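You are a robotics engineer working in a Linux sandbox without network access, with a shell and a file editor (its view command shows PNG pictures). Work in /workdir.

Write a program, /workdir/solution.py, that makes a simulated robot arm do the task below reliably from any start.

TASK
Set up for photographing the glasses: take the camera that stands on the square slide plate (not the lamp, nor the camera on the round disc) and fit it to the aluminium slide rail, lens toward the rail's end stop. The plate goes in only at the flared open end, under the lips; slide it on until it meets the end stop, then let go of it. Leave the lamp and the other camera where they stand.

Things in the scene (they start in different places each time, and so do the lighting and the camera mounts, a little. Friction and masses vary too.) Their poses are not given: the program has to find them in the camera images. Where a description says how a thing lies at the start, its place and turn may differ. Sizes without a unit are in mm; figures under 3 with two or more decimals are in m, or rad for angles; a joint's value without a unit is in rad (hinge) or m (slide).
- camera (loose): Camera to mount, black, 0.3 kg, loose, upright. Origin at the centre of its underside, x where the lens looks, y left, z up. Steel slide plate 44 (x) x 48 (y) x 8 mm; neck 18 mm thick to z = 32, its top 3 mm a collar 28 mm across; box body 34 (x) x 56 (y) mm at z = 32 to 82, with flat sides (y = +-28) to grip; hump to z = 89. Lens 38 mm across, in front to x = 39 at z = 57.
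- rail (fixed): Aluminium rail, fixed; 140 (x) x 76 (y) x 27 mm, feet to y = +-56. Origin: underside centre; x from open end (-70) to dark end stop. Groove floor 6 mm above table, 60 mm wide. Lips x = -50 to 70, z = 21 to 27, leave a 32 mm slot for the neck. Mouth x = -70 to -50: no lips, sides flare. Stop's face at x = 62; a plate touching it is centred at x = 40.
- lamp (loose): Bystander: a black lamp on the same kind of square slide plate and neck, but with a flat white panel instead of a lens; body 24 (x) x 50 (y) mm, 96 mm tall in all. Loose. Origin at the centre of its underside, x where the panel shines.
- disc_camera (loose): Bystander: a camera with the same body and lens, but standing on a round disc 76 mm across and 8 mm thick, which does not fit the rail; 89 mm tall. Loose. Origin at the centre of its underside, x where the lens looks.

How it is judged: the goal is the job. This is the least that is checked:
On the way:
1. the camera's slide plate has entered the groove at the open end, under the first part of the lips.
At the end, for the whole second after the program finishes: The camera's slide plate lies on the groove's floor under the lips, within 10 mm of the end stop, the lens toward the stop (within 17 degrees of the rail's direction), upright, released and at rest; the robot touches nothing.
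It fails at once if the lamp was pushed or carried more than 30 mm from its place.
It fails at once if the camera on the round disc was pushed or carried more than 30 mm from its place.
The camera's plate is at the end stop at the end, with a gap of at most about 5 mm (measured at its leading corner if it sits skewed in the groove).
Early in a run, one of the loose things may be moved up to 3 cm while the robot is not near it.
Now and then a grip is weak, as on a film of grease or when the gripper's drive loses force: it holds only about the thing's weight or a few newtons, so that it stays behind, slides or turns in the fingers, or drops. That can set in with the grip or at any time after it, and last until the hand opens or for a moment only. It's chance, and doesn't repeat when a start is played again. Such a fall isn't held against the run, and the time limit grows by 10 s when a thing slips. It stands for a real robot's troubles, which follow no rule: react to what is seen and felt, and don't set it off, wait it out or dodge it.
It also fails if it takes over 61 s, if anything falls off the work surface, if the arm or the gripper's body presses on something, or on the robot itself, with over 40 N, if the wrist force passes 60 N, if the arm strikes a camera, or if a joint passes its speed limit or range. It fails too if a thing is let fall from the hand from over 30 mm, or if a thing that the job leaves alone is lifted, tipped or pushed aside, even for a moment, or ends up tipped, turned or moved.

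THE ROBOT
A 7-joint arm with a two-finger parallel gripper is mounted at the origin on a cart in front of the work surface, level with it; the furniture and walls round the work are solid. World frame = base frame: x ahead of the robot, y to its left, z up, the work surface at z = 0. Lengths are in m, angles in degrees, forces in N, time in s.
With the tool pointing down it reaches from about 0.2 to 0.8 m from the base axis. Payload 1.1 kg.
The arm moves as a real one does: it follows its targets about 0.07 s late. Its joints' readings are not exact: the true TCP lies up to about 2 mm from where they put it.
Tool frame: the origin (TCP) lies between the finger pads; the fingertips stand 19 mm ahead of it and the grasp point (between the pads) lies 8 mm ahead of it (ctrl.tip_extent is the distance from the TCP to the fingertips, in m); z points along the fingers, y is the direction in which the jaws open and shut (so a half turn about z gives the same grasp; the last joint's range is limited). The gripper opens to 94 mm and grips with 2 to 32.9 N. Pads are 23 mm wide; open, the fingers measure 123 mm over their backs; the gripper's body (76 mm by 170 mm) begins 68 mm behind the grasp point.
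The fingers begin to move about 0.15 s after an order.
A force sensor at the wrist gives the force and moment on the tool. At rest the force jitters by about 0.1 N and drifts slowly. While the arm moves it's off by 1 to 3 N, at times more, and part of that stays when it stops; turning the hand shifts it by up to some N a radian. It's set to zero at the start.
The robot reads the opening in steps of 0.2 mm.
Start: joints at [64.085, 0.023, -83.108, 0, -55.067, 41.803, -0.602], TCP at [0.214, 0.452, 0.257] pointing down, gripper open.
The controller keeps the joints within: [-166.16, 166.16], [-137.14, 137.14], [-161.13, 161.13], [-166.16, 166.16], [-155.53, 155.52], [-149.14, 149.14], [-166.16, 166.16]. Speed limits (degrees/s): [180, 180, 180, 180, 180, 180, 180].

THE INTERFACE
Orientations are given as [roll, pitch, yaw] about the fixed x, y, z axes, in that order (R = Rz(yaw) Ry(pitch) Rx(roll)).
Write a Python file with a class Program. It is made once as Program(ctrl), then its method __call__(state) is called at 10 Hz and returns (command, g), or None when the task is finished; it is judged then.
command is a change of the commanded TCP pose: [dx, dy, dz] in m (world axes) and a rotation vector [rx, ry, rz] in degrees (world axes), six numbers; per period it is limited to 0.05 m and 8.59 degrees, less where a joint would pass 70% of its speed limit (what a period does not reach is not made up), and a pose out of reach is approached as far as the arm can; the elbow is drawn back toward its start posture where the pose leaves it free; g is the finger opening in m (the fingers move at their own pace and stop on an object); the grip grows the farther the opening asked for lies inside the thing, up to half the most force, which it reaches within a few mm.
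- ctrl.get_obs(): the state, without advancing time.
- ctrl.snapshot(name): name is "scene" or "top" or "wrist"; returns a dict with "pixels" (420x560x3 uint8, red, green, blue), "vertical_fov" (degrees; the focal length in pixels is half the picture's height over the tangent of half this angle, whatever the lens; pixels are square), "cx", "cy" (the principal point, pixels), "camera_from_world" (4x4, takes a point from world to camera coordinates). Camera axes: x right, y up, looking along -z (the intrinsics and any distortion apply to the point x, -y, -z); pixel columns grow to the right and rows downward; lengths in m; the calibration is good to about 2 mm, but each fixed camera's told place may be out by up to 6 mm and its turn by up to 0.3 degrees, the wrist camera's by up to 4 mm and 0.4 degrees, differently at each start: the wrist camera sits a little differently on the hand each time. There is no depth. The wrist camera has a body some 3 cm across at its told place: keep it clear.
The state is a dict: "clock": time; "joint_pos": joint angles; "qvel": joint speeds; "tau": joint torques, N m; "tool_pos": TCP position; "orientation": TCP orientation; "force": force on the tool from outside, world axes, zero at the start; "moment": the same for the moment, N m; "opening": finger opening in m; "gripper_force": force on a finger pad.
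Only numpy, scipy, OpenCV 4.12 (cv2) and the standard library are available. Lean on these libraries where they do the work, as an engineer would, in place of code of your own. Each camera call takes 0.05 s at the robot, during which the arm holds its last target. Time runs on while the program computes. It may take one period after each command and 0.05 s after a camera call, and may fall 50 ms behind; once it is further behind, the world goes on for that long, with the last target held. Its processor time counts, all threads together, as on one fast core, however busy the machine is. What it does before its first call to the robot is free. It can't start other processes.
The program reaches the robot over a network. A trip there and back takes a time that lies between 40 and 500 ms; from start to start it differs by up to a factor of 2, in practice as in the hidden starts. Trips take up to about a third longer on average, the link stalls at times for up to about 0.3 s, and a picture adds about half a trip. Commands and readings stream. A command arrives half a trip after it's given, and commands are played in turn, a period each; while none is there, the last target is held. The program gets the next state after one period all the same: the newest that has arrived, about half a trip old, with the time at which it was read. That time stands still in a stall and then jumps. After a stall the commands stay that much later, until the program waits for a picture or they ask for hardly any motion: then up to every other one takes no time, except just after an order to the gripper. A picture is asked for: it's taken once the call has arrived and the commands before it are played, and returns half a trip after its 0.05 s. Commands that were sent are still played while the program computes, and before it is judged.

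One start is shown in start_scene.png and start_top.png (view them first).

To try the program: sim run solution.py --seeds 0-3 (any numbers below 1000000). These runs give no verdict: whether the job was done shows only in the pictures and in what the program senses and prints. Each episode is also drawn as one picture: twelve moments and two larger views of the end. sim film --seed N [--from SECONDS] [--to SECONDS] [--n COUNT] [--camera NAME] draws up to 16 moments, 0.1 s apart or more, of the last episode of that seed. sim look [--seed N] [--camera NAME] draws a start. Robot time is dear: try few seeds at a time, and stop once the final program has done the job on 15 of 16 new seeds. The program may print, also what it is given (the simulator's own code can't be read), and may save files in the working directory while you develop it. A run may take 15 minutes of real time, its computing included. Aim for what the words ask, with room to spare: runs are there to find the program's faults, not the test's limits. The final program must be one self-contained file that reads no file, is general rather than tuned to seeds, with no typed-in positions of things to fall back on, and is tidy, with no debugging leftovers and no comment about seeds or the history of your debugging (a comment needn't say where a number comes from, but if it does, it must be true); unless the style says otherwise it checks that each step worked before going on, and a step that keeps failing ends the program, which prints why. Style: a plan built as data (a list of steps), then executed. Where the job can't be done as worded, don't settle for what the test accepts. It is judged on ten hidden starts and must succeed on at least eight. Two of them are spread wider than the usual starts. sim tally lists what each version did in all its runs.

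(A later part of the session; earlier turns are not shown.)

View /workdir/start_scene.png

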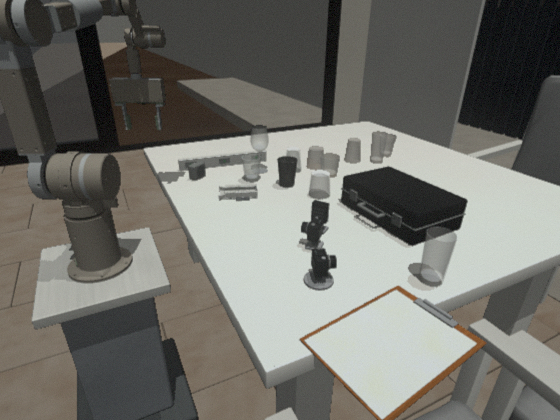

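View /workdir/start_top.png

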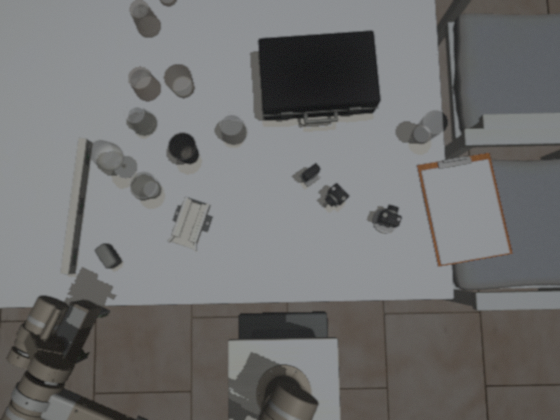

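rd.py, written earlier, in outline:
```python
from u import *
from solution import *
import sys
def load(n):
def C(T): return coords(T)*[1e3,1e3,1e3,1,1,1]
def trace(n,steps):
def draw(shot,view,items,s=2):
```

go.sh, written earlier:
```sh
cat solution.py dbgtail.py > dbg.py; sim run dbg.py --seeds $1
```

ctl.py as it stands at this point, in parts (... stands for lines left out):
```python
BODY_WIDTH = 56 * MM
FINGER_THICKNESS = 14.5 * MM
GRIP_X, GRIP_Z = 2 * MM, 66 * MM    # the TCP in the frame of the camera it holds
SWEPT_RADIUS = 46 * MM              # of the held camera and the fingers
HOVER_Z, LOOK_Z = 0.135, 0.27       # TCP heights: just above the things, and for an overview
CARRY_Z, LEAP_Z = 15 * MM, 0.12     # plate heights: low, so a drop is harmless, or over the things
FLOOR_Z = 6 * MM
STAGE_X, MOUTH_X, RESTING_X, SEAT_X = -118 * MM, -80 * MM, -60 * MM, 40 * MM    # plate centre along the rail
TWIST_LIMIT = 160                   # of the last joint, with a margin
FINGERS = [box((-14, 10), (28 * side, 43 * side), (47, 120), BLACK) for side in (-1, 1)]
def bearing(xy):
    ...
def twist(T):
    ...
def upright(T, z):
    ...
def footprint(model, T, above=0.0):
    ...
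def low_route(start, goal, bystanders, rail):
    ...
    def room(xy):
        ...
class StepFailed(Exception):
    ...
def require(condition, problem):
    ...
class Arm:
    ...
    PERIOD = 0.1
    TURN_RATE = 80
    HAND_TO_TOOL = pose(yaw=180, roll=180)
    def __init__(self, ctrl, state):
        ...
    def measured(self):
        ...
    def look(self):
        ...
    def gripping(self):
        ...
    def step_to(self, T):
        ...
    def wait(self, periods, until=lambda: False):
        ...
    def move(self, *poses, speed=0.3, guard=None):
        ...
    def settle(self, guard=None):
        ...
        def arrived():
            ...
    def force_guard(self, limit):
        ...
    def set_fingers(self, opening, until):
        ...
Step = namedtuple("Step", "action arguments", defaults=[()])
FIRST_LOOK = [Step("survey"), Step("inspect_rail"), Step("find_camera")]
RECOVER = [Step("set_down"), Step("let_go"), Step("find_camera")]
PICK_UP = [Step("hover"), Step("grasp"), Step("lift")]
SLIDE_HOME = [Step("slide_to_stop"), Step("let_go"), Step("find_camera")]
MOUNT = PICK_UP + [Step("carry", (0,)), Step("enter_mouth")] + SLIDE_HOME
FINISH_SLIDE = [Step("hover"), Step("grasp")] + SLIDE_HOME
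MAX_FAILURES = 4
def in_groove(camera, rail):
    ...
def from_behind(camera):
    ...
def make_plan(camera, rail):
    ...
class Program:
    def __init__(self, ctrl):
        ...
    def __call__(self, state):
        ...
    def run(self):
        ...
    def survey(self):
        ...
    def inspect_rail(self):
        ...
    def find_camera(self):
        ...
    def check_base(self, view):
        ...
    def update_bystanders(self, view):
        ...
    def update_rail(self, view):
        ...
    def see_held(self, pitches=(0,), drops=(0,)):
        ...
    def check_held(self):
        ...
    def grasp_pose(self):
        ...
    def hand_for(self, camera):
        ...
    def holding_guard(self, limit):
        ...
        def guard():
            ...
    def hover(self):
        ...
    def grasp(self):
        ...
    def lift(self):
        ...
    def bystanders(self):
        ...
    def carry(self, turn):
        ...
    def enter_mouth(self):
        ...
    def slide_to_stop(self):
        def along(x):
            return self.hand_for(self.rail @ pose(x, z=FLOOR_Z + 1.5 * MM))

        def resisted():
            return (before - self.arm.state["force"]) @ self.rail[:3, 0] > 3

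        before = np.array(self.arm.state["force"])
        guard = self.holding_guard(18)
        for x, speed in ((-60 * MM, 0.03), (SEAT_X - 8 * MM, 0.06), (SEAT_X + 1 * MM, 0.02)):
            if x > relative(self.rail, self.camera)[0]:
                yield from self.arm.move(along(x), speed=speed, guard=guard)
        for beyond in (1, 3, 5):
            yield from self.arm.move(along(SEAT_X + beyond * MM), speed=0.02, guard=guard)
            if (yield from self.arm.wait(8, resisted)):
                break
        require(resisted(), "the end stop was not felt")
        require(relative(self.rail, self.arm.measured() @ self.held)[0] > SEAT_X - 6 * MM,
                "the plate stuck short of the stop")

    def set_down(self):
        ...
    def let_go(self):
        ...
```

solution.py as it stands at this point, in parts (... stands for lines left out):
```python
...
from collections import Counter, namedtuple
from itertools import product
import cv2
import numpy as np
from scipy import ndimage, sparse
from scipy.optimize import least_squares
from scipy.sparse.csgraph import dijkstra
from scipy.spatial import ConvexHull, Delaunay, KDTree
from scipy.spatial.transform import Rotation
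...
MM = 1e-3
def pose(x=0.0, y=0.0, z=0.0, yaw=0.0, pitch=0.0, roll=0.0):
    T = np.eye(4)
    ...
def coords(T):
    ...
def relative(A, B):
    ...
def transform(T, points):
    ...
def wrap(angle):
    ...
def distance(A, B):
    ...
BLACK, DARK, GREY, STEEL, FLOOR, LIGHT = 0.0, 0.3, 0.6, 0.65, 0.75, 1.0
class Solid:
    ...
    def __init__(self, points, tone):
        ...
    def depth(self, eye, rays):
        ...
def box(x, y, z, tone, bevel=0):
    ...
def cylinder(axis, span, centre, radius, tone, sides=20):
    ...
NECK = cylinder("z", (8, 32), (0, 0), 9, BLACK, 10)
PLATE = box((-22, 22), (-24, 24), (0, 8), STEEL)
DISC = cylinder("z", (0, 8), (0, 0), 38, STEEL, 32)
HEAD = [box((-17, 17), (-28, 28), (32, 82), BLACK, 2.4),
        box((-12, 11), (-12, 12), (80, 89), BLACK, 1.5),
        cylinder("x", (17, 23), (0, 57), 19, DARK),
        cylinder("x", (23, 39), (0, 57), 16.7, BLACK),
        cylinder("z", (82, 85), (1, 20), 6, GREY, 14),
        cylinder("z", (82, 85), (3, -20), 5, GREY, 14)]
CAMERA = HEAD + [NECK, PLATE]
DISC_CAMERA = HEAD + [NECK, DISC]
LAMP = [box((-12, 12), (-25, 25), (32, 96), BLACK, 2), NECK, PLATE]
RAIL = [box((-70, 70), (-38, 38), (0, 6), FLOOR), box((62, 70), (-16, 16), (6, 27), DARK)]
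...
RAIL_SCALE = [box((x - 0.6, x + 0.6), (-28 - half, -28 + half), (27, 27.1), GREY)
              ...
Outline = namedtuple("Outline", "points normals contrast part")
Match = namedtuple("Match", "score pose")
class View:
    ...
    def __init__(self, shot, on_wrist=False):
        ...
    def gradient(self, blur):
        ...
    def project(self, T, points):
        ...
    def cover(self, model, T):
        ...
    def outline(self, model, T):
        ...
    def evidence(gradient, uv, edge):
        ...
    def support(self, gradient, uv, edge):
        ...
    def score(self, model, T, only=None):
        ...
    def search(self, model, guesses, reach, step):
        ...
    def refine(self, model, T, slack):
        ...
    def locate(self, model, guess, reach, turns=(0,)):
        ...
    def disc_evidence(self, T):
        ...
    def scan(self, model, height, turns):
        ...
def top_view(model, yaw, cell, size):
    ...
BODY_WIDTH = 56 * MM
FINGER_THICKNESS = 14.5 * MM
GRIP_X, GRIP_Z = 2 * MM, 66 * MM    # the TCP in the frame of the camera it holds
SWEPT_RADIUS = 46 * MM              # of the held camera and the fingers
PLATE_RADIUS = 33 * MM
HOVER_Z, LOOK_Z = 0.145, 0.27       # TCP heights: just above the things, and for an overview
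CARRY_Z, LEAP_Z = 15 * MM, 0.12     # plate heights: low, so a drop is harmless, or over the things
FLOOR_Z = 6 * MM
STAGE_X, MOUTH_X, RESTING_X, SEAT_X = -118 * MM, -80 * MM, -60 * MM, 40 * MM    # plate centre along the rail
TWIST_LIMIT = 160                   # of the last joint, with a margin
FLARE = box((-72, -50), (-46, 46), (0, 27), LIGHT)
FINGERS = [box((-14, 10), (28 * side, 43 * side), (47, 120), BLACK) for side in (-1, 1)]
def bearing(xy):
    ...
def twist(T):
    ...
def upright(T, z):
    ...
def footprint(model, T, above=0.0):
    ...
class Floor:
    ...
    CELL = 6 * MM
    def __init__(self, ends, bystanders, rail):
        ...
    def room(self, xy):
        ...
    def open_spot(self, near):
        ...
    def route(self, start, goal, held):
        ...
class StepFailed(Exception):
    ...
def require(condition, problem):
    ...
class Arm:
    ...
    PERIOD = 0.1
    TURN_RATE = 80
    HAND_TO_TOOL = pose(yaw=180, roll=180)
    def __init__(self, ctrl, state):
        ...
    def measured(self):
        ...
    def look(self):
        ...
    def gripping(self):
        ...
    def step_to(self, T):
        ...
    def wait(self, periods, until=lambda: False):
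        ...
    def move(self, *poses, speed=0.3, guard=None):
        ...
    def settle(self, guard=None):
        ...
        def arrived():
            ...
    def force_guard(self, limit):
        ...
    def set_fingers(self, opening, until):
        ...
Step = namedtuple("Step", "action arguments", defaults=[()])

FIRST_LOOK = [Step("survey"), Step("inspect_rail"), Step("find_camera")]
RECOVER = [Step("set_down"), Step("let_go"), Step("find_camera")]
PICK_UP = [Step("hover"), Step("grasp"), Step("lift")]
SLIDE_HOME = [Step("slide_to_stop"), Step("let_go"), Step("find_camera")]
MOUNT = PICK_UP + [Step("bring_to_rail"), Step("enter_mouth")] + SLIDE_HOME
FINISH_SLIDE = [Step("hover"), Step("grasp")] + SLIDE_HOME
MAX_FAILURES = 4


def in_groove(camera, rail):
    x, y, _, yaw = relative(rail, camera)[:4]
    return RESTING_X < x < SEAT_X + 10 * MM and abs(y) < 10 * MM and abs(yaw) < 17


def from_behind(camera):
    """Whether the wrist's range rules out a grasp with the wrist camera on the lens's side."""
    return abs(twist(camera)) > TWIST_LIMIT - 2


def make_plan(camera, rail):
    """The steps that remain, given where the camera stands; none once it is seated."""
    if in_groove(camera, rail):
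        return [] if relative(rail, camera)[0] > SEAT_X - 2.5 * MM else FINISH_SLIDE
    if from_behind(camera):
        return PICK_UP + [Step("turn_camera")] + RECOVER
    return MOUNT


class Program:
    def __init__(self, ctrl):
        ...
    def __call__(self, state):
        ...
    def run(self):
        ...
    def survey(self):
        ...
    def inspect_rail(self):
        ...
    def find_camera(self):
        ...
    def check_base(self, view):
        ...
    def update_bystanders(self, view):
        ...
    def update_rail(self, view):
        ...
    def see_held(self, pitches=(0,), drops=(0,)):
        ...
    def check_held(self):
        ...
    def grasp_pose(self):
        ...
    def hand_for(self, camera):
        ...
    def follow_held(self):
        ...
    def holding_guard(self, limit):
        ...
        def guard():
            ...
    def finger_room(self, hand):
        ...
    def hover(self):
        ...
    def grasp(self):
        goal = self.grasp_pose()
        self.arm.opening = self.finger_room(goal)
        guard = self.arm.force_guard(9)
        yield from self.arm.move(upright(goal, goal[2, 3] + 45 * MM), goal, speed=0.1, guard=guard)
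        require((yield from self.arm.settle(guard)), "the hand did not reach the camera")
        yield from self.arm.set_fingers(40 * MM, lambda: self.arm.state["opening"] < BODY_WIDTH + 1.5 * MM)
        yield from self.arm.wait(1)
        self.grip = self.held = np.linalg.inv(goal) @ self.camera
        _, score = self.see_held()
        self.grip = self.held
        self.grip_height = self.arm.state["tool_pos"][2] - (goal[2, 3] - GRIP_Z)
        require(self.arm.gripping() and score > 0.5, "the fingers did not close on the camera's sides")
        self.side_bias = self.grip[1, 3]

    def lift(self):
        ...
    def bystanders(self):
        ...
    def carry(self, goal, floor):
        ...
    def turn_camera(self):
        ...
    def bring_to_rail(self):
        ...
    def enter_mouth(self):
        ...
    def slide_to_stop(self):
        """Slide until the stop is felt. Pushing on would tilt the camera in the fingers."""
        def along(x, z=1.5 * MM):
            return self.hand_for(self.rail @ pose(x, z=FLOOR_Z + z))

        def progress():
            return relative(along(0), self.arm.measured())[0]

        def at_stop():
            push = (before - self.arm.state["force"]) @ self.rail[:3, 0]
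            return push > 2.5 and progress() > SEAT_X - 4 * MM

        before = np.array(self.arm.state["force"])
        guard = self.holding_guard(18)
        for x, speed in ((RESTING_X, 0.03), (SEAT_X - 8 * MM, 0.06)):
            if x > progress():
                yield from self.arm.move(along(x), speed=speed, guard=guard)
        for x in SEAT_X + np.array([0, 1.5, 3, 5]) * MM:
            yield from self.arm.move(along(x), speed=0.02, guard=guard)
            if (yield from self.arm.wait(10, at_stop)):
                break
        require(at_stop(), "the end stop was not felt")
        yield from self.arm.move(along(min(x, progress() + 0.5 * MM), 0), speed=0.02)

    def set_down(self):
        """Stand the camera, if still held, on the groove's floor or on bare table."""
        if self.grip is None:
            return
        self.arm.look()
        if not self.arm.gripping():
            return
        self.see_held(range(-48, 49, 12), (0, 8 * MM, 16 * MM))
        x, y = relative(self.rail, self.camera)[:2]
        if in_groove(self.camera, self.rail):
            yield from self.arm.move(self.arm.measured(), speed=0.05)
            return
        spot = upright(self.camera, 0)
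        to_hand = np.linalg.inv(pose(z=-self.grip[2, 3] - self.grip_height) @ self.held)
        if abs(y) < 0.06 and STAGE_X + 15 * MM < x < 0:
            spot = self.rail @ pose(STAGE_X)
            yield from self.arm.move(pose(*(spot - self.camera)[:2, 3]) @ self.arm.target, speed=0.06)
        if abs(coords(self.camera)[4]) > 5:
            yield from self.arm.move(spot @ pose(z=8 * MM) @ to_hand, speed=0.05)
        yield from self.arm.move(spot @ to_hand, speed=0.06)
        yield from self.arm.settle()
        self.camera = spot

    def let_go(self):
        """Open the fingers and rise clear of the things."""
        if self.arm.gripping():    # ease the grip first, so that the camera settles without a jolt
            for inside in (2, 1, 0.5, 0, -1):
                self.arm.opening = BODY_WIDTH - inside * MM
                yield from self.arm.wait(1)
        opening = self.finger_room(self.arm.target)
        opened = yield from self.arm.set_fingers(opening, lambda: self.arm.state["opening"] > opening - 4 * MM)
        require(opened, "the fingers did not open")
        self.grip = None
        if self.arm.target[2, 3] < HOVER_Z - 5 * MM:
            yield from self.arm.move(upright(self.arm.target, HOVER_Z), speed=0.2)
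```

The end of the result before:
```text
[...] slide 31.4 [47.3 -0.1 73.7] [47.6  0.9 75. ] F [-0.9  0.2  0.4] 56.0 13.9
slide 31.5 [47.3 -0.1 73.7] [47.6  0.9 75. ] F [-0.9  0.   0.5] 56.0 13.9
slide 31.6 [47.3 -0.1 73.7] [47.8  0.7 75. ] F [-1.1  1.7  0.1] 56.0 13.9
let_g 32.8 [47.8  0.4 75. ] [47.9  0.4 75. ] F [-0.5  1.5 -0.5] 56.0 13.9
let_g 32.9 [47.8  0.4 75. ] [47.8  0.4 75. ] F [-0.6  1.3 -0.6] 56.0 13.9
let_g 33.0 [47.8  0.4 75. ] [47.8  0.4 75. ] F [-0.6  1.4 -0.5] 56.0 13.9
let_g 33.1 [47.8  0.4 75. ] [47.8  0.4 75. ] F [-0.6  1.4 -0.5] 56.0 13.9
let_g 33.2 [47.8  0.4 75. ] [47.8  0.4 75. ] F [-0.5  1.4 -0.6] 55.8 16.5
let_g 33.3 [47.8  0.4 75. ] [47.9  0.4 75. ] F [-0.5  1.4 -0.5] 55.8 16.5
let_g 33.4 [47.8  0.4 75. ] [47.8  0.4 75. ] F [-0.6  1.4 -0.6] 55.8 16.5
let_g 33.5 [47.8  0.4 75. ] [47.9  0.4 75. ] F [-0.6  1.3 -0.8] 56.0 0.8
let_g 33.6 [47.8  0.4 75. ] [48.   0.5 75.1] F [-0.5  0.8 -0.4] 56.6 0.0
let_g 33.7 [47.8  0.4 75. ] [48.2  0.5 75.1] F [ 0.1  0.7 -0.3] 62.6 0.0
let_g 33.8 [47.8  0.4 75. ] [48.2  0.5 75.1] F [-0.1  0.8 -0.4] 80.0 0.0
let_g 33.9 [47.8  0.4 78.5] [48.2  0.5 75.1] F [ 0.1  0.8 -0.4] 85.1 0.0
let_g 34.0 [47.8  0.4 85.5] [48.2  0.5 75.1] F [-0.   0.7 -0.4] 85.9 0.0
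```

```bash
cd /workdir; cat > ed.py <<'E'
s=open('solution.py').read()
def between(a,b,new):
    global s
    i=s.index(a);j=s.index(b,i);s=s[:i]+new+s[j:]
def rep(a,b):
    global s
    assert s.count(a)==1,(a,s.count(a)); s=s.replace(a,b)
def save(): open('solution.py','w').write(s)
E
python3 - <<'E'
from ed import *
between("        if self.arm.gripping():    # ease","        opening = self.finger_room","")
rep("        yield from self.arm.move(along(min(x, progress() + 0.5 * MM), 0), speed=0.02)\n","")
rep("np.array([0, 1.5, 3, 5])","np.array([-0.5, 2, 5])")
rep("def along(x, z=1.5 * MM):","def along(x):");rep("z=FLOOR_Z + z))","z=FLOOR_Z + 1.5 * MM))")
save()
E
sh go.sh 7-10 | grep -v -E "hover|inspect|lift held|let_go $"
```

```text
seed 7: ran (24.81 s, 0.57 s of it while the program computed)
  peaks (forces smoothed over 0.04 s; joint_speed as a share of its limit): {'wrist_N': 6.8, 'joint_speed': 0.43}
  printed:
    /workdir/data/run_607600689982.pkl
    1.4 survey cam [ 484.7 -200.6    0.    83.7] rail [576.5 202.4  -7.8] lamp [500.9 -79.3] disc [ 662.4 -129.7]
    6.0 find_camera cam [ 467.5 -211.3   -5.3   85.5] rail [574.6 202.1  -7.3] lamp [499.  -82.2] disc [ 661.1 -131.6]
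    9.7 grasp held [ -3.5   1.1 -66.7   0.4   1.2] inrail [ -53.6 -424.    -0.4   93.5    1. ] F [-0.7 -0.5  1.4]
    14.6 bring_to_rail held [ -3.7   1.  -66.7   0.2   1.4] inrail [-124.     1.1   15.1    0.7    1.3] F [-0.  -0.4 -3.9]
    16.6 enter_mouth held [ -3.7   1.  -66.5   0.3   1.4] inrail [-80.4   0.8   8.5   0.1   1.2] F [-0.  -0.4 -3.3]
    20.9 slide_to_stop held [ -3.7   1.  -66.5   0.3   1.4] inrail [33.6  0.3  8.1  0.3  1.3] F [-2.6 -0.2 -3.6]
    23.4 find_camera cam [613.4 198.5   4.8  -6.9] rail [574.6 202.3  -7.3] lamp [499.  -82.2] disc [ 661.1 -131.6]
    Camera mounted: 0.9 mm from the stop, 1.1 mm off centre, turned 0.4 degrees.
seed 8: ran (23.76 s, 0.64 s of it while the program computed)
  peaks (forces smoothed over 0.04 s; joint_speed as a share of its limit): {'wrist_N': 8.25, 'joint_speed': 0.22}
  printed:
    /workdir/data/run_607507400255.pkl
    1.5 survey cam [ 514.9 -204.2    0.   -59.9] rail [530.1 235.8  30.6] lamp [494.2 -90.9] disc [ 462.6 -299.7]
    5.7 find_camera cam [ 532.5 -197.1   -5.   -59.4] rail [530.2 237.2  31.1] lamp [493.5 -86.1] disc [ 463.9 -296. ]
    9.4 grasp held [ -2.1   1.4 -66.9   0.1   0.7] inrail [-220.2 -371.5   -0.7  -90.4    0.6] F [0.  1.5 0.1]
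    14.1 bring_to_rail held [ -2.3   1.3 -66.2   0.2   1.1] inrail [-120.    -1.5   15.7    0.5    1.1] F [-0.2  1.  -3.6]
    16.2 enter_mouth held [ -2.3   1.4 -66.5   0.3   0.9] inrail [-80.    0.5   7.6  -0.1   0.8] F [ 0.   0.6 -3.2]
    19.9 slide_to_stop held [ -2.3   1.4 -66.5   0.3   0.9] inrail [32.6  0.2  7.7  0.3  0.8] F [-2.3 -0.4 -2.9]
    22.3 find_camera cam [563.9 258.6   4.1  31.7] rail [529.8 237.5  31.1] lamp [493.5 -86.1] disc [ 463.9 -296. ]
    Camera mounted: -0.0 mm from the stop, 0.4 mm off centre, turned 0.6 degrees.
seed 9: ran (22.86 s, 0.44 s of it while the program computed)
  peaks (forces smoothed over 0.04 s; joint_speed as a share of its limit): {'wrist_N': 6.49, 'joint_speed': 0.43}
  printed:
    /workdir/data/run_607665763489.pkl
    1.5 survey cam [599.1 -28.5   0.   66.4] rail [615.9 141.9  30.3] lamp [ 468.2 -260.5] disc [ 608.7 -165.9]
    5.4 find_camera cam [612.7 -22.9  -0.4  64.3] rail [611.3 139.6  30.6] lamp [ 468.2 -260.5] disc [ 604.3 -168.7]
    9.6 grasp held [ -3.2  -1.7 -66.3   0.7   0.7] inrail [ -81.6 -142.8   -0.2   34.8    0.5] F [ 0.4 -0.2 -1.1]
    12.6 bring_to_rail held [ -3.   -1.7 -66.1   0.6   0.6] inrail [-119.8   -1.5   16.7    0.6    0.4] F [-0.1 -0.4 -3.9]
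    14.7 enter_mouth held [ -3.1  -1.7 -66.1   0.7   0.7] inrail [-79.8   0.4   8.4   0.5   0.6] F [ 0.2 -0.7 -3.9]
    18.9 slide_to_stop held [ -3.1  -1.7 -66.1   0.7   0.7] inrail [33.8  0.3  8.3  0.7  0.6] F [-2.5 -1.3 -4.3]
    21.4 find_camera cam [644.3 160.1   5.4  30.8] rail [611.1 139.8  30.7] lamp [ 468.2 -260.5] disc [ 604.3 -168.7]
    Camera mounted: 1.1 mm from the stop, 0.5 mm off centre, turned 0.1 degrees.
seed 10: ran (22.57 s, 0.61 s of it while the program computed)
  peaks (forces smoothed over 0.04 s; joint_speed as a share of its limit): {'wrist_N': 7.49, 'joint_speed': 0.43}
  printed:
    /workdir/data/run_607674448605.pkl
    1.1 survey cam [ 599.8 -159.     0.    62.8] rail [548.2 185.  -12.7] lamp [460.8 -83.7] disc [ 509.5 -291.9]
    5.2 find_camera cam [ 603.7 -183.8  -10.1   64.5] rail [547.1 186.  -12.6] lamp [454.7 -88.9] disc [ 504.7 -298.2]
    8.5 grasp held [ -4.    2.6 -69.9   0.8   1.1] inrail [ 134.  -348.6   -3.6   78.1    0.9] F [-0.9 -0.7  2.7]
    13.0 bring_to_rail held [ -4.    2.5 -69.7   0.8   1.1] inrail [-121.7    1.    13.3    1.1    1.1] F [ 0.5  0.2 -1.8]
    14.9 enter_mouth held [ -4.    2.5 -69.8   0.8   1. ] inrail [-80.    0.6   5.1   0.5   0.9] F [ 0.2  0.5 -2.5]
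    18.9 slide_to_stop held [ -4.    2.5 -69.8   0.8   1. ] inrail [35.1  0.6  4.9  0.8  0.9] F [-3.1  0.6 -2.8]
    21.2 find_camera cam [585.2 178.6   1.1 -12.1] rail [546.8 186.  -12.4] lamp [454.7 -88.9] disc [ 504.7 -298.2]
    Camera mounted: 0.9 mm from the stop, 1.1 mm off centre, turned 0.4 degrees.
seed 7 drawn, picture: /workdir/pics/film_25_7.png
seed 8 drawn, picture: /workdir/pics/film_25_8.png
seed 9 drawn, picture: /workdir/pics/film_25_9.png
seed 10 drawn, picture: /workdir/pics/film_25_10.png
4 run
```

```bash
cd /workdir; python3 - <<'E'
from ed import *
rep('''def from_behind(''','''def at_mouth(camera, rail):
    """Whether the plate rests on the rail's open end without having gone in."""
    x, y = relative(rail, camera)[:2]
    return -100 * MM < x < 0 and abs(y) < 40 * MM and not in_groove(camera, rail)


def from_behind(''')
rep('''    if from_behind(camera):
        return PICK_UP + [Step("turn_camera")] + RECOVER
    return MOUNT
''','''    if at_mouth(camera, rail):
        return PULL_BACK
    return TURN_ROUND if from_behind(camera) else MOUNT
''')
rep('''MAX_FAILURES =''','''TURN_ROUND = PICK_UP + [Step("turn_camera")] + RECOVER
PULL_BACK = [Step("hover"), Step("grasp")] + RECOVER
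MAX_FAILURES =''')
between("    def set_down(","    def let_go(",'''    def set_down(self):
        """Stand the camera upright, if it is still held: in the groove, or on bare table."""
        if self.grip is None:
            return
        yield from self.arm.wait(2)
        self.see_held(range(-60, 61, 12), (0, 8 * MM, 16 * MM))
        if not self.arm.gripping() or in_groove(self.camera, self.rail):
            return
        spot = upright(self.camera, 0)
        to_hand = np.linalg.inv(pose(z=-self.grip[2, 3] - self.grip_height) @ self.held)
        if at_mouth(self.camera, self.rail):
            back = self.rail[:2, 0] * (STAGE_X - relative(self.rail, self.camera)[0])
            spot = pose(*back) @ spot
            yield from self.arm.move(pose(*back) @ self.arm.target, speed=0.06)
        if abs(coords(self.camera)[4]) > 5:
            yield from self.arm.move(spot @ pose(z=10 * MM) @ to_hand, speed=0.06)
        yield from self.arm.move(spot @ to_hand, speed=0.06)
        yield from self.arm.settle()
        self.camera = spot

''')
save()
E
cat > inj.py <<'E'

_Q=Program
class Program(_Q):
    k=0; done=False; on=False
    def __call__(s,st):
        if s.on: st=dict(st,gripper_force=16.)
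        r=super().__call__(st)
        if r is None: return r
        if s.cur==STAGE and not s.done: s.k+=1
        if s.k>AFTER and not s.done:
            if not s.on: print('INJECT',st['clock'])
            s.on=True; s.n=getattr(s,'n',0)+1
            if r[1]>.06 or s.n>DUR: s.done=True
            else: r=(r[0],G)
        return r
E
cat > inj.sh <<'E'
# seed stage after g dur
f=inj_$1.py; (cat solution.py dbgtail.py; echo "STAGE,AFTER,G,DUR='$2',$3,$4,$5"; cat inj.py) > $f; sim run $f --seeds $1 | grep -v -E "hover $|inspect|let_go $|printed|^1 run|survey"
E
sh inj.sh 11 bring_to_rail 6 0.056 999; sh inj.sh 12 enter_mouth 9 0.0565 999; sh inj.sh 13 bring_to_rail 10 0.060 3
```

```text
seed 11: ran (34.28 s, 0.54 s of it while the program computed)
  peaks (forces smoothed over 0.04 s; joint_speed as a share of its limit): {'wrist_N': 5.67, 'joint_speed': 0.43}
    /workdir/data/run_669798654870.pkl
    6.3 find_camera cam [ 447.4 -215.5   -5.8  101.7] rail [454.2 156.4 -20.9] lamp [ 700.4 -149.8] disc [427.3 -65.5]
    10.1 grasp held [ -3.7  -1.2 -69.1   0.6   0.9] inrail [ 128.5 -350.    -2.8  123.7    0.8] F [ 0.   0.2 -0.5]
    11.0 lift held [ -3.8  -1.2 -68.9   0.7   1.2] inrail [ 128.2 -351.    12.2  123.6    1. ] F [ 0.5 -0.3 -3.7]
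    INJECT 11.5833
    15.0 s: bring_to_rail failed: the camera has slipped 17 mm and 0 degrees
    16.3 set_down held [ -7.9  -1.3 -84.3   0.2   1.9] inrail [-123.1    0.8    0.     0.2    0. ] F [ 0.6 -0.7  0. ]
    18.9 find_camera cam [339.1 199.8  -6.1 -20.9] rail [454.2 156.4 -20.9] lamp [ 700.4 -149.8] disc [427.3 -65.5]
    22.6 grasp held [ -2.5  -1.2 -68.6   0.3   0.9] inrail [-124.7    0.7   -2.3    0.8    0.8] F [-1.   0.6  0.3]
    23.5 lift held [ -2.6  -1.2 -68.6   0.2   1.1] inrail [-124.8    0.6   12.7    0.7    1. ] F [-0.2  0.6 -4. ]
    24.5 bring_to_rail held [ -2.7  -1.2 -68.6   0.1   1.1] inrail [-119.9   -1.9   13.9    0.5    1. ] F [-0.6  0.4 -3.4]
    26.4 enter_mouth held [ -2.5  -1.2 -68.5   0.3   1. ] inrail [-80.1   0.9   6.5  -0.1   0.9] F [-0.7  0.  -3.5]
    30.4 slide_to_stop held [ -2.5  -1.2 -68.5   0.3   1. ] inrail [34.   0.3  6.2  0.3  0.9] F [-3.2  1.  -3.9]
    32.8 find_camera cam [491.1 144.3   2.3 -20.7] rail [454.3 157.4 -21.3] lamp [ 700.4 -149.8] disc [427.3 -65.5]
    Camera mounted: 0.9 mm from the stop, 1.2 mm off centre, turned 0.6 degrees.
seed 11 drawn, picture: /workdir/pics/film_26_11.png
seed 12: ran (43.83 s, 0.73 s of it while the program computed)
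  peaks (forces smoothed over 0.04 s; joint_speed as a share of its limit): {'wrist_N': 5.76, 'joint_speed': 0.32}
    /workdir/data/run_709376849628.pkl
    5.4 find_camera cam [ 557.1 -124.7   -2.5 -136.2] rail [624.7 245.7 -10.7] lamp [678.7 -72.1] disc [ 462.8 -323.2]
    8.9 grasp held [ -3.3   0.3 -65.2   0.2   0.8] inrail [   4.2 -374.4    1.  -124.7    0.7] F [-0.2 -0.6  0.2]
    9.7 lift held [ -3.3   0.3 -65.3   0.2   0.8] inrail [   3.9 -374.3   15.6 -124.6    0.7] F [ 0.2 -0.1 -4. ]
    13.0 bring_to_rail held [ -3.2   0.2 -65.1   0.3   0.8] inrail [-122.3    2.1   18.2    0.8    0.8] F [-0.3  1.  -3.9]
    INJECT 13.9417
    15.2 s: enter_mouth failed: the camera has slipped 5 mm and 6 degrees
    18.1 set_down held [ -0.5  -0.1 -69.9   2.1 -12.9] inrail [-118.     0.6    0.     2.1    0. ] F [-0.5  0.9  0.7]
    20.5 find_camera cam [529.6 265.6   2.1 -10.1] rail [625.1 245.6 -10.9] lamp [678.7 -72.1] disc [ 462.8 -323.2]
    24.0 grasp held [  7.2   0.1 -61.6   0.   -7.4] inrail [-88.8   1.2   4.6   1.5  -7.4] F [-0.5 -0.   0.8]
    26.8 set_down held [  8.7   0.3 -62.5  -0.2  -9.1] inrail [-118.     1.6    0.     1.2    0. ] F [-0.3  0.5 -4. ]
    29.2 find_camera cam [511.4 270.   -2.4 -10. ] rail [625.1 245.6 -10.9] lamp [678.7 -72.1] disc [ 462.8 -323.2]
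    32.8 grasp held [ -3.6   0.3 -65.    0.3   1.1] inrail [-118.1    1.9    1.2    1.3    1. ] F [ 0.1 -0.7  0.3]
    33.6 lift held [ -3.6   0.2 -64.9   0.4   1.1] inrail [-119.1    3.1   16.1    1.5    1. ] F [-0.4  0.5 -4. ]
    34.5 bring_to_rail held [ -3.6   0.3 -64.9   0.4   1.1] inrail [-118.7    3.6   19.3    0.6    0.9] F [-0.3  0.6 -4.2]
    36.4 enter_mouth held [ -3.6   0.3 -65.    0.4   1.1] inrail [-80.    0.9  10.    0.1   1. ] F [-0.3  0.7 -3.9]
    40.2 slide_to_stop held [ -3.6   0.3 -65.    0.4   1.1] inrail [35.1  0.5  9.8  0.4  1. ] F [-3.5  0.7 -3.7]
    42.4 find_camera cam [663.2 238.9   5.3 -10.5] rail [624.5 245.9 -10.7] lamp [678.7 -72.1] disc [ 462.8 -323.2]
    Camera mounted: 0.7 mm from the stop, 0.3 mm off centre, turned 0.2 degrees.
seed 12 drawn, picture: /workdir/pics/film_27_12.png
seed 13: ran (31.4 s, 0.74 s of it while the program computed)
  peaks (forces smoothed over 0.04 s; joint_speed as a share of its limit): {'wrist_N': 6.88, 'joint_speed': 0.23}
    /workdir/data/run_763801704216.pkl
    4.8 find_camera cam [505.4 -96.2  -0.4 -26.3] rail [477.1 252.2  -5. ] lamp [ 451.8 -297.8] disc [658.3 -90.1]
    8.6 grasp held [ -2.6  -2.1 -65.4   0.6   0.9] inrail [  56.1 -344.5    0.8  -20.     0.9] F [1.2 0.9 1. ]
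    9.4 lift held [ -2.7  -2.1 -65.4   0.7   1. ] inrail [  56.1 -344.5   15.9  -20.     0.9] F [ 0.7  0.6 -4.1]
    INJECT 10.4583
    11.0 s: bring_to_rail failed: the camera has left the fingers
    11.5 set_down held [ -2.7  -2.1 -65.4   0.7   1. ] inrail [ -52.7 -218.8   18.7  -13.5    0.7] F [ 0.6 -0.1  2.5]
    14.2 find_camera cam [390.2  90.3  -1.8 -28.3] rail [477.1 252.2  -5. ] lamp [ 451.8 -297.8] disc [658.3 -90.1]
    18.3 grasp held [ -3.3  -2.1 -65.5   0.5   0.7] inrail [ -74.4 -167.3    0.8  -22.7    0.6] F [0.2 1.3 0.7]
    19.2 lift held [ -3.4  -2.1 -65.3   0.5   0.9] inrail [ -74.9 -167.4   16.   -22.6    0.8] F [ 1.2  0.3 -3.6]
    21.4 bring_to_rail held [ -3.3  -2.1 -65.6   0.5   0.7] inrail [-119.9   -0.5   16.4    0.9    0.6] F [ 0.8  0.7 -3.5]
    23.7 enter_mouth held [ -3.3  -2.1 -65.2   0.5   0.9] inrail [-79.7   1.2   9.8   0.1   0.7] F [ 0.8  0.6 -3.7]
    27.6 slide_to_stop held [ -3.3  -2.1 -65.2   0.5   0.9] inrail [32.4 -0.1  9.1  0.5  0.8] F [-1.7  0.7 -4. ]
    30.0 find_camera cam [515.5 250.2   6.6  -4.8] rail [476.6 253.   -5.3] lamp [ 451.8 -297.8] disc [658.3 -90.1]
    Camera mounted: 1.0 mm from the stop, 0.8 mm off centre, turned 0.5 degrees.
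seed 13 drawn, picture: /workdir/pics/film_28_13.png
```

```bash
cd /workdir; sh inj.sh 7 bring_to_rail 3 0.0562 999; sh inj.sh 8 bring_to_rail 5 0.0558 999; sh inj.sh 14 slide_to_stop 8 0.0562 999
```

```text
seed 7: ran (34.48 s, 0.61 s of it while the program computed)
  peaks (forces smoothed over 0.04 s; joint_speed as a share of its limit): {'wrist_N': 6.06, 'joint_speed': 0.43}
    /workdir/data/run_814136505408.pkl
    6.0 find_camera cam [ 467.5 -211.3   -5.3   85.5] rail [574.6 202.1  -7.3] lamp [499.  -82.2] disc [ 661.1 -131.6]
    9.7 grasp held [ -3.5   1.1 -66.7   0.4   1.2] inrail [ -53.6 -424.    -0.4   93.5    1. ] F [-0.7 -0.5  1.4]
    10.6 lift held [ -3.5   1.1 -66.6   0.3   1.3] inrail [ -54.1 -423.9   14.5   93.4    1.1] F [-0.2  0.3 -3.1]
    INJECT 10.9167
    14.6 s: bring_to_rail failed: the camera has slipped 17 mm and 1 degrees
    15.9 set_down held [-20.8   0.9 -82.   -0.    1.9] inrail [-136.2    0.8    0.     0.     0. ] F [-0.3 -0.3 -1. ]
    18.5 find_camera cam [440.2 219.4  -4.3  -8.1] rail [574.6 202.1  -7.3] lamp [502.5 -81.2] disc [ 661.1 -131.6]
    22.5 grasp held [ -3.    1.1 -66.5   0.4   0.9] inrail [-136.5    0.2   -0.2   -0.2    0.9] F [-0.2 -0.5  0.2]
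    23.4 lift held [ -3.    1.  -66.3   0.5   1.1] inrail [-137.     0.9   14.9   -0.     1. ] F [-0.2 -0.5 -3.7]
    24.4 bring_to_rail held [ -3.    1.  -66.4   0.4   1. ] inrail [-119.6   -0.4   15.6    0.5    0.9] F [-0.1 -0.5 -3.2]
    26.4 enter_mouth held [ -2.9   1.  -66.3   0.5   1. ] inrail [-80.    0.8   8.5   0.3   0.8] F [-0.5 -0.4 -3.4]
    30.6 slide_to_stop held [ -2.9   1.  -66.3   0.5   1. ] inrail [34.1  0.4  8.3  0.5  0.9] F [-3.6 -0.  -3.9]
    33.0 find_camera cam [613.7 198.4   4.8  -6.7] rail [574.5 202.2  -7.3] lamp [502.5 -81.2] disc [ 661.1 -131.6]
    Camera mounted: 0.6 mm from the stop, 1.2 mm off centre, turned 0.6 degrees.
seed 7 drawn, picture: /workdir/pics/film_29_7.png
seed 8: ran (43.16 s, 0.96 s of it while the program computed)
  peaks (forces smoothed over 0.04 s; joint_speed as a share of its limit): {'wrist_N': 6.75, 'joint_speed': 0.22}
    /workdir/data/run_851686319056.pkl
    5.7 find_camera cam [ 532.5 -197.1   -4.9  -59.3] rail [530.2 237.1  31.1] lamp [493.6 -86.1] disc [ 463.9 -296. ]
    9.4 grasp held [ -2.1   1.4 -66.8   0.3   0.8] inrail [-220.2 -371.4   -0.6  -90.2    0.7] F [ 0.   2.2 -0.1]
    10.4 s: lift failed: the camera has slipped 8 mm and 3 degrees
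    12.0 set_down held [ -3.7   1.3 -81.7   0.    1.9] inrail [-220.2 -370.     0.   -90.5    0. ] F [0.9 2.2 0.7]
    14.7 find_camera cam [ 533.9 -194.9   -5.8  -59.5] rail [530.2 237.1  31.1] lamp [493.  -85.9] disc [ 463.6 -296.2]
    18.5 grasp held [ -1.7   1.4 -66.9   0.2   0.7] inrail [-218.6 -370.3   -0.7  -90.3    0.7] F [-0.5  2.1  0.5]
    19.4 lift held [ -1.7   1.4 -66.8   0.2   0.8] inrail [-219.  -370.7   14.4  -90.2    0.7] F [ 0.1  2.2 -3.2]
    INJECT 19.9917
    23.2 bring_to_rail held [ -1.9   1.4 -66.3   0.2   1.1] inrail [-119.8   -1.7   15.5    0.6    1.1] F [-0.6  0.8 -2.9]
    23.2 s: enter_mouth failed: the grip has gone weak
    24.8 set_down held [ -2.    1.4 -66.4   0.2   1.1] inrail [-119.3   -1.     0.     0.5    0. ] F [-0.6  0.6 -2.1]
    27.5 find_camera cam [429.7 177.1  -2.6  31. ] rail [530.5 238.1  30.8] lamp [494.2 -91.5] disc [ 463.6 -296.2]
    31.5 grasp held [ -2.5   1.4 -66.6   0.2   0.9] inrail [-118.9    0.6   -0.3    0.7    0.8] F [-0.1  0.2 -0.3]
    32.5 lift held [ -2.6   1.4 -66.5   0.2   0.9] inrail [-118.8    0.6   14.7    0.8    0.8] F [-0.4  0.7 -3.4]
    33.5 bring_to_rail held [ -2.7   1.4 -66.6   0.1   1. ] inrail [-118.5    0.7   15.5    0.1    0.9] F [-0.4  0.6 -3.4]
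    35.6 enter_mouth held [ -2.7   1.4 -66.6   0.2   1. ] inrail [-80.    0.5   8.3  -0.1   0.9] F [ 0.   0.6 -3.1]
    39.2 slide_to_stop held [ -2.7   1.4 -66.6   0.2   1. ] inrail [33.4 -0.1  8.2  0.2  0.9] F [-2.4 -0.5 -2.7]
    41.7 find_camera cam [564.1 257.6   4.4  31.5] rail [529.8 237.5  31.2] lamp [494.2 -91.5] disc [ 463.6 -296.2]
    Camera mounted: 0.3 mm from the stop, -0.6 mm off centre, turned 0.4 degrees.
seed 8 drawn, picture: /workdir/pics/film_30_8.png
seed 14: ran (40.35 s, 1.82 s of it while the program computed)
  peaks (forces smoothed over 0.04 s; joint_speed as a share of its limit): {'wrist_N': 7.92, 'joint_speed': 0.44}
    /workdir/data/run_911461890780.pkl
    5.2 find_camera cam [ 562.  -219.7   -1.   142.9] rail [499.3  38.1  36.1] lamp [509.9 -76.3] disc [ 482.  -310.6]
    8.8 grasp held [  1.8  -0.8 -67.6 179.8   0.9] inrail [-102.6 -244.5   -1.3  106.1    1.1] F [0.1 1.  1. ]
    9.7 lift held [  1.8  -0.8 -67.7 179.8   1. ] inrail [-102.3 -243.6   13.2  106.2    1.1] F [-0.2  0.4 -4.1]
    10.9 turn_camera held [  1.8  -0.8 -67.7 179.8   1. ] inrail [-101.2 -241.4   14.1   71.9    1.1] F [ 0.1  0.8 -3.7]
    12.3 set_down held [  2.9  -0.9 -68.4 179.9   2.7] inrail [-101.6 -241.6    0.    62.9    0. ] F [-0.1  0.7 -4.2]
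    16.6 find_camera cam [ 561.1 -221.7   -3.1   99.2] rail [499.3  38.1  36.1] lamp [513.1 -85. ] disc [ 483.6 -313.3]
    20.0 grasp held [ -3.4  -0.9 -67.    0.2   0.9] inrail [-102.6 -248.2   -0.7   63.8    0.8] F [0.4 0.2 0.1]
    20.8 lift held [ -3.6  -1.  -66.8   0.4   1.1] inrail [-102.8 -248.    14.1   64.     0.9] F [ 0.   0.4 -4.4]
    23.5 bring_to_rail held [ -3.6  -1.  -66.4   0.3   1.2] inrail [-119.3    1.    16.6    0.5    1. ] F [-0.1  0.2 -4.2]
    25.4 enter_mouth held [ -3.7  -1.  -66.3   0.3   1.3] inrail [-80.4   0.3   8.    0.    1.2] F [-0.2  0.1 -4.5]
    INJECT 26.1667
    32.5 s: slide_to_stop failed: the end stop was not felt
    32.9 set_down held [ -3.7  -1.  -66.3   0.3   1.3] inrail [41.9  0.3  8.   0.3  1.1] F [-0.1  0.4  0.1]
    35.3 s: find_camera failed: no upright camera stands where it was last seen
    36.4 s: find_camera failed: no upright camera stands where it was last seen
    37.5 s: find_camera failed: no upright camera stands where it was last seen
    38.7 s: find_camera failed: no upright camera stands where it was last seen
    Giving up: find_camera keeps failing.
seed 14 drawn, picture: /workdir/pics/film_31_14.png
```

View /workdir/pics/film_31_14.png

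```bash
cd /workdir; python3 -c "
from rd import *
sheet('0780',1,[8,9,10,11,12,13,14,15]);trace('0780',['slide_to_stop'])" | head -50
```

View /workdir/m.png

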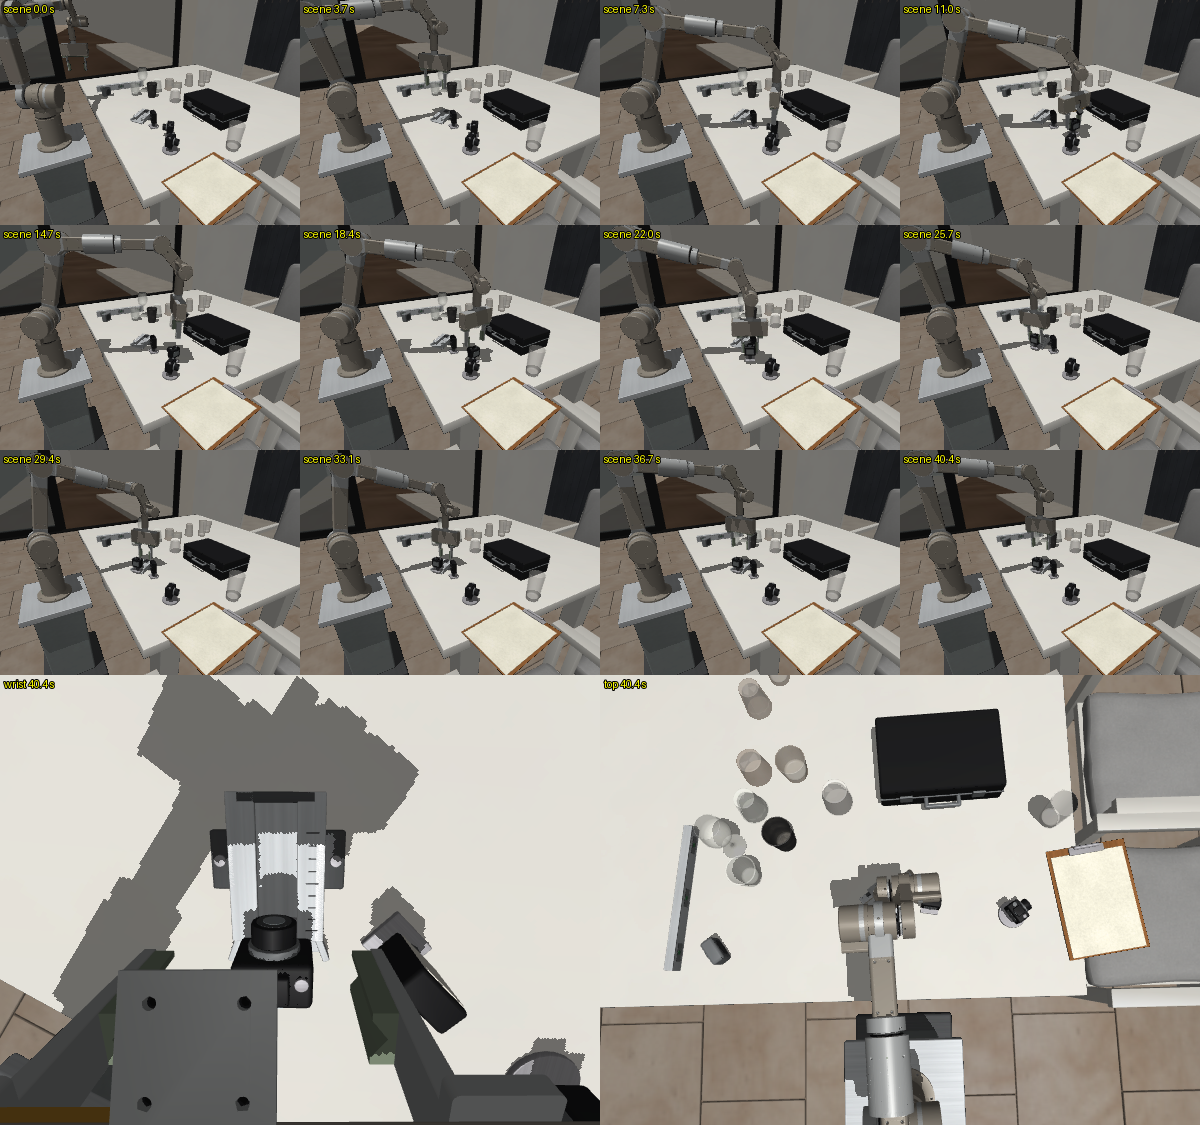

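```text
slide 25.1 [-76.6   1.3  73.2] [-76.6   1.1  74.9] F [ 0.4  0.4 -4.3] 56.0 16.4
slide 25.5 [-74.7   1.3  73.2] [-77.2   1.6  74. ] F [-0.2  0.2 -4.5] 56.0 16.4
slide 25.6 [-71.9   1.2  73.2] [-77.2   1.6  74. ] F [-0.1  0.5 -4.4] 56.0 16.4
slide 25.7 [-69.    1.2  73.2] [-77.1   1.5  73.6] F [-0.1  0.6 -4. ] 56.0 16.4
slide 25.8 [-66.2   1.1  73.1] [-76.3   1.4  72.6] F [-3.1  1.1  7.5] 56.0 16.4
slide 25.9 [-63.3   1.1  73.1] [-73.4   1.2  72.6] F [-1.6  0.4  5.6] 56.0 16.4
slide 26.0 [-60.5   1.   73.1] [-70.5   1.1  72.6] F [-1.5  0.1  5.2] 56.0 16.4
slide 26.1 [-58.6   1.   73.1] [-67.6   1.1  72.6] F [-1.9  0.3  5.6] 56.0 16.4
slide 26.2 [-57.6   1.   73.1] [-64.8   1.   72.6] F [-1.4  0.5  5.3] 56.0 16.4
slide 26.3 [-55.7   1.   73.1] [-62.    1.   72.6] F [-0.7  0.3  6.1] 56.0 16.0
slide 26.4 [-51.8   1.   73.1] [-59.9   0.9  72.6] F [-1.6 -0.3  5.8] 56.0 16.0
slide 26.5 [-46.1   1.   73.1] [-58.8   0.9  72.6] F [-1.8 -0.   5.3] 56.0 16.0
slide 26.6 [-40.3   1.   73.1] [-57.1   1.   72.4] F [-0.4  0.   0.5] 56.0 16.0
slide 26.7 [-34.6   1.   73.1] [-53.8   1.5  71.8] F [-0.4  0.  -0.7] 56.2 16.0
slide 26.8 [-28.8   1.   73.1] [-47.7   1.5  72.3] F [-1.   0.4 -0.2] 56.2 16.0
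slide 26.9 [-23.1   1.   73.1] [-41.    1.3  72.9] F [-1.6 -0.1 -0.4] 56.2 16.0
slide 27.0 [-17.3   1.   73.1] [-34.8   1.2  73.3] F [-1.2  0.4 -0.1] 56.2 16.0
slide 27.1 [-11.6   1.   73.1] [-28.8   1.2  73.6] F [ 0.5  0.  -0.5] 56.2 16.0
slide 27.2 [-5.8  1.  73.1] [-23.3   1.   73.8] F [ 0.2 -0.1  0. ] 56.2 16.0
slide 27.3 [-0.1  1.  73.1] [-17.   1.  74.] F [ 0.3 -0.4  0.3] 56.2 16.0
slide 27.4 [ 5.7  1.  73.1] [-11.3   1.   74. ] F [ 1.1 -0.8 -0.4] 56.2 16.0
slide 27.5 [11.4  1.  73.1] [-5.6  1.  73.9] F [ 0.4 -0.5 -0.4] 56.2 16.0
slide 27.6 [17.2  1.  73.1] [ 0.1  1.  74. ] F [ 0.4 -0.1 -0.1] 56.2 16.0
slide 27.7 [22.9  1.  73.1] [ 5.9  1.  74. ] F [0.3 0.  0.9] 56.2 16.0
slide 27.8 [28.7  1.  73.1] [11.6  1.  74. ] F [-0.7  1.2  0.5] 56.2 16.0
slide 27.9 [32.5  1.  73.1] [17.2  1.  73.9] F [-0.1  0.5 -0.9] 56.2 16.0
slide 28.0 [34.4  1.  73.1] [22.5  1.1 73.9] F [-0.4  0.8 -0.3] 56.2 16.0
slide 28.1 [35.   1.  73.1] [27.9  1.  74. ] F [ 0.1 -0.7 -0.3] 56.2 16.0
slide 28.2 [36.3  1.  73.1] [32.5  1.1 73.9] F [ 0.5  0.3 -0.5] 56.2 16.0
slide 28.3 [38.2  1.  73.1] [34.6  1.1 73.8] F [0.4 0.5 0.1] 56.2 16.0
slide 28.4 [40.   1.  73.1] [35.3  1.2 73.9] F [-0.1  0.4  0.2] 56.2 16.0
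slide 28.5 [41.3  1.  73.1] [36.4  1.1 74.1] F [-0.1  0.2 -0.1] 56.2 16.0
slide 28.6 [41.9  1.  73.1] [38.2  1.  74.1] F [-0.3  0.3 -0.2] 56.2 16.0
slide 28.7 [41.9  1.  73.1] [40.1  1.  74. ] F [-0.   0.3  0. ] 56.2 16.0
slide 28.8 [41.9  1.  73.1] [41.4  1.  73.9] F [ 0.2  0.1 -0.5] 56.2 16.0
slide 28.9 [41.9  1.  73.1] [42.2  1.1 73.9] F [ 0.1 -0.1 -0. ] 56.2 16.0
slide 29.0 [41.9  1.  73.1] [42.3  1.1 73.9] F [ 0.  -0.1 -0.2] 56.2 16.0
slide 29.1 [41.9  1.  73.1] [42.3  1.1 73.9] F [ 0.1 -0.  -0.2] 56.2 16.0
slide 29.2 [41.9  1.  73.1] [42.3  1.1 73.9] F [ 0.1 -0.1 -0.1] 56.2 16.0
slide 29.3 [41.9  1.  73.1] [42.3  1.1 73.9] F [ 0.1 -0.1 -0.2] 56.2 16.0
slide 29.4 [41.9  1.  73.1] [42.3  1.1 73.9] F [ 0.1 -0.1 -0.3] 56.2 16.0
slide 29.5 [41.9  1.  73.1] [42.3  1.1 73.9] F [-0.  -0.3 -0.2] 56.2 16.0
slide 29.6 [41.9  1.  73.1] [42.3  1.1 73.9] F [ 0.1 -0.3 -0.1] 56.2 16.0
slide 29.7 [42.3  1.  73.1] [42.3  1.1 73.9] F [ 0.1 -0.1 -0.2] 56.2 16.0
slide 29.8 [43.2  1.  73.1] [42.3  1.1 73.9] F [ 0.1 -0.2 -0.2] 56.2 16.0
slide 29.9 [44.   1.  73.1] [42.4  1.  74.1] F [-0.2 -0.3 -0.1] 56.2 16.0
slide 30.0 [44.4  1.  73.1] [43.3  0.5 74.7] F [-0.2 -0.1  0.1] 56.2 16.0
slide 30.1 [44.4  1.  73.1] [43.8  0.2 74.4] F [ 0.3  0.1 -0.3] 56.2 16.0
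slide 30.2 [44.4  1.  73.1] [44.7  0.5 74.1] F [ 0.  -0.2 -0.2] 56.2 16.0
slide 30.3 [44.4  1.  73.1] [45.2  0.8 74. ] F [-0.2  0.1 -0.5] 56.2 16.0
```

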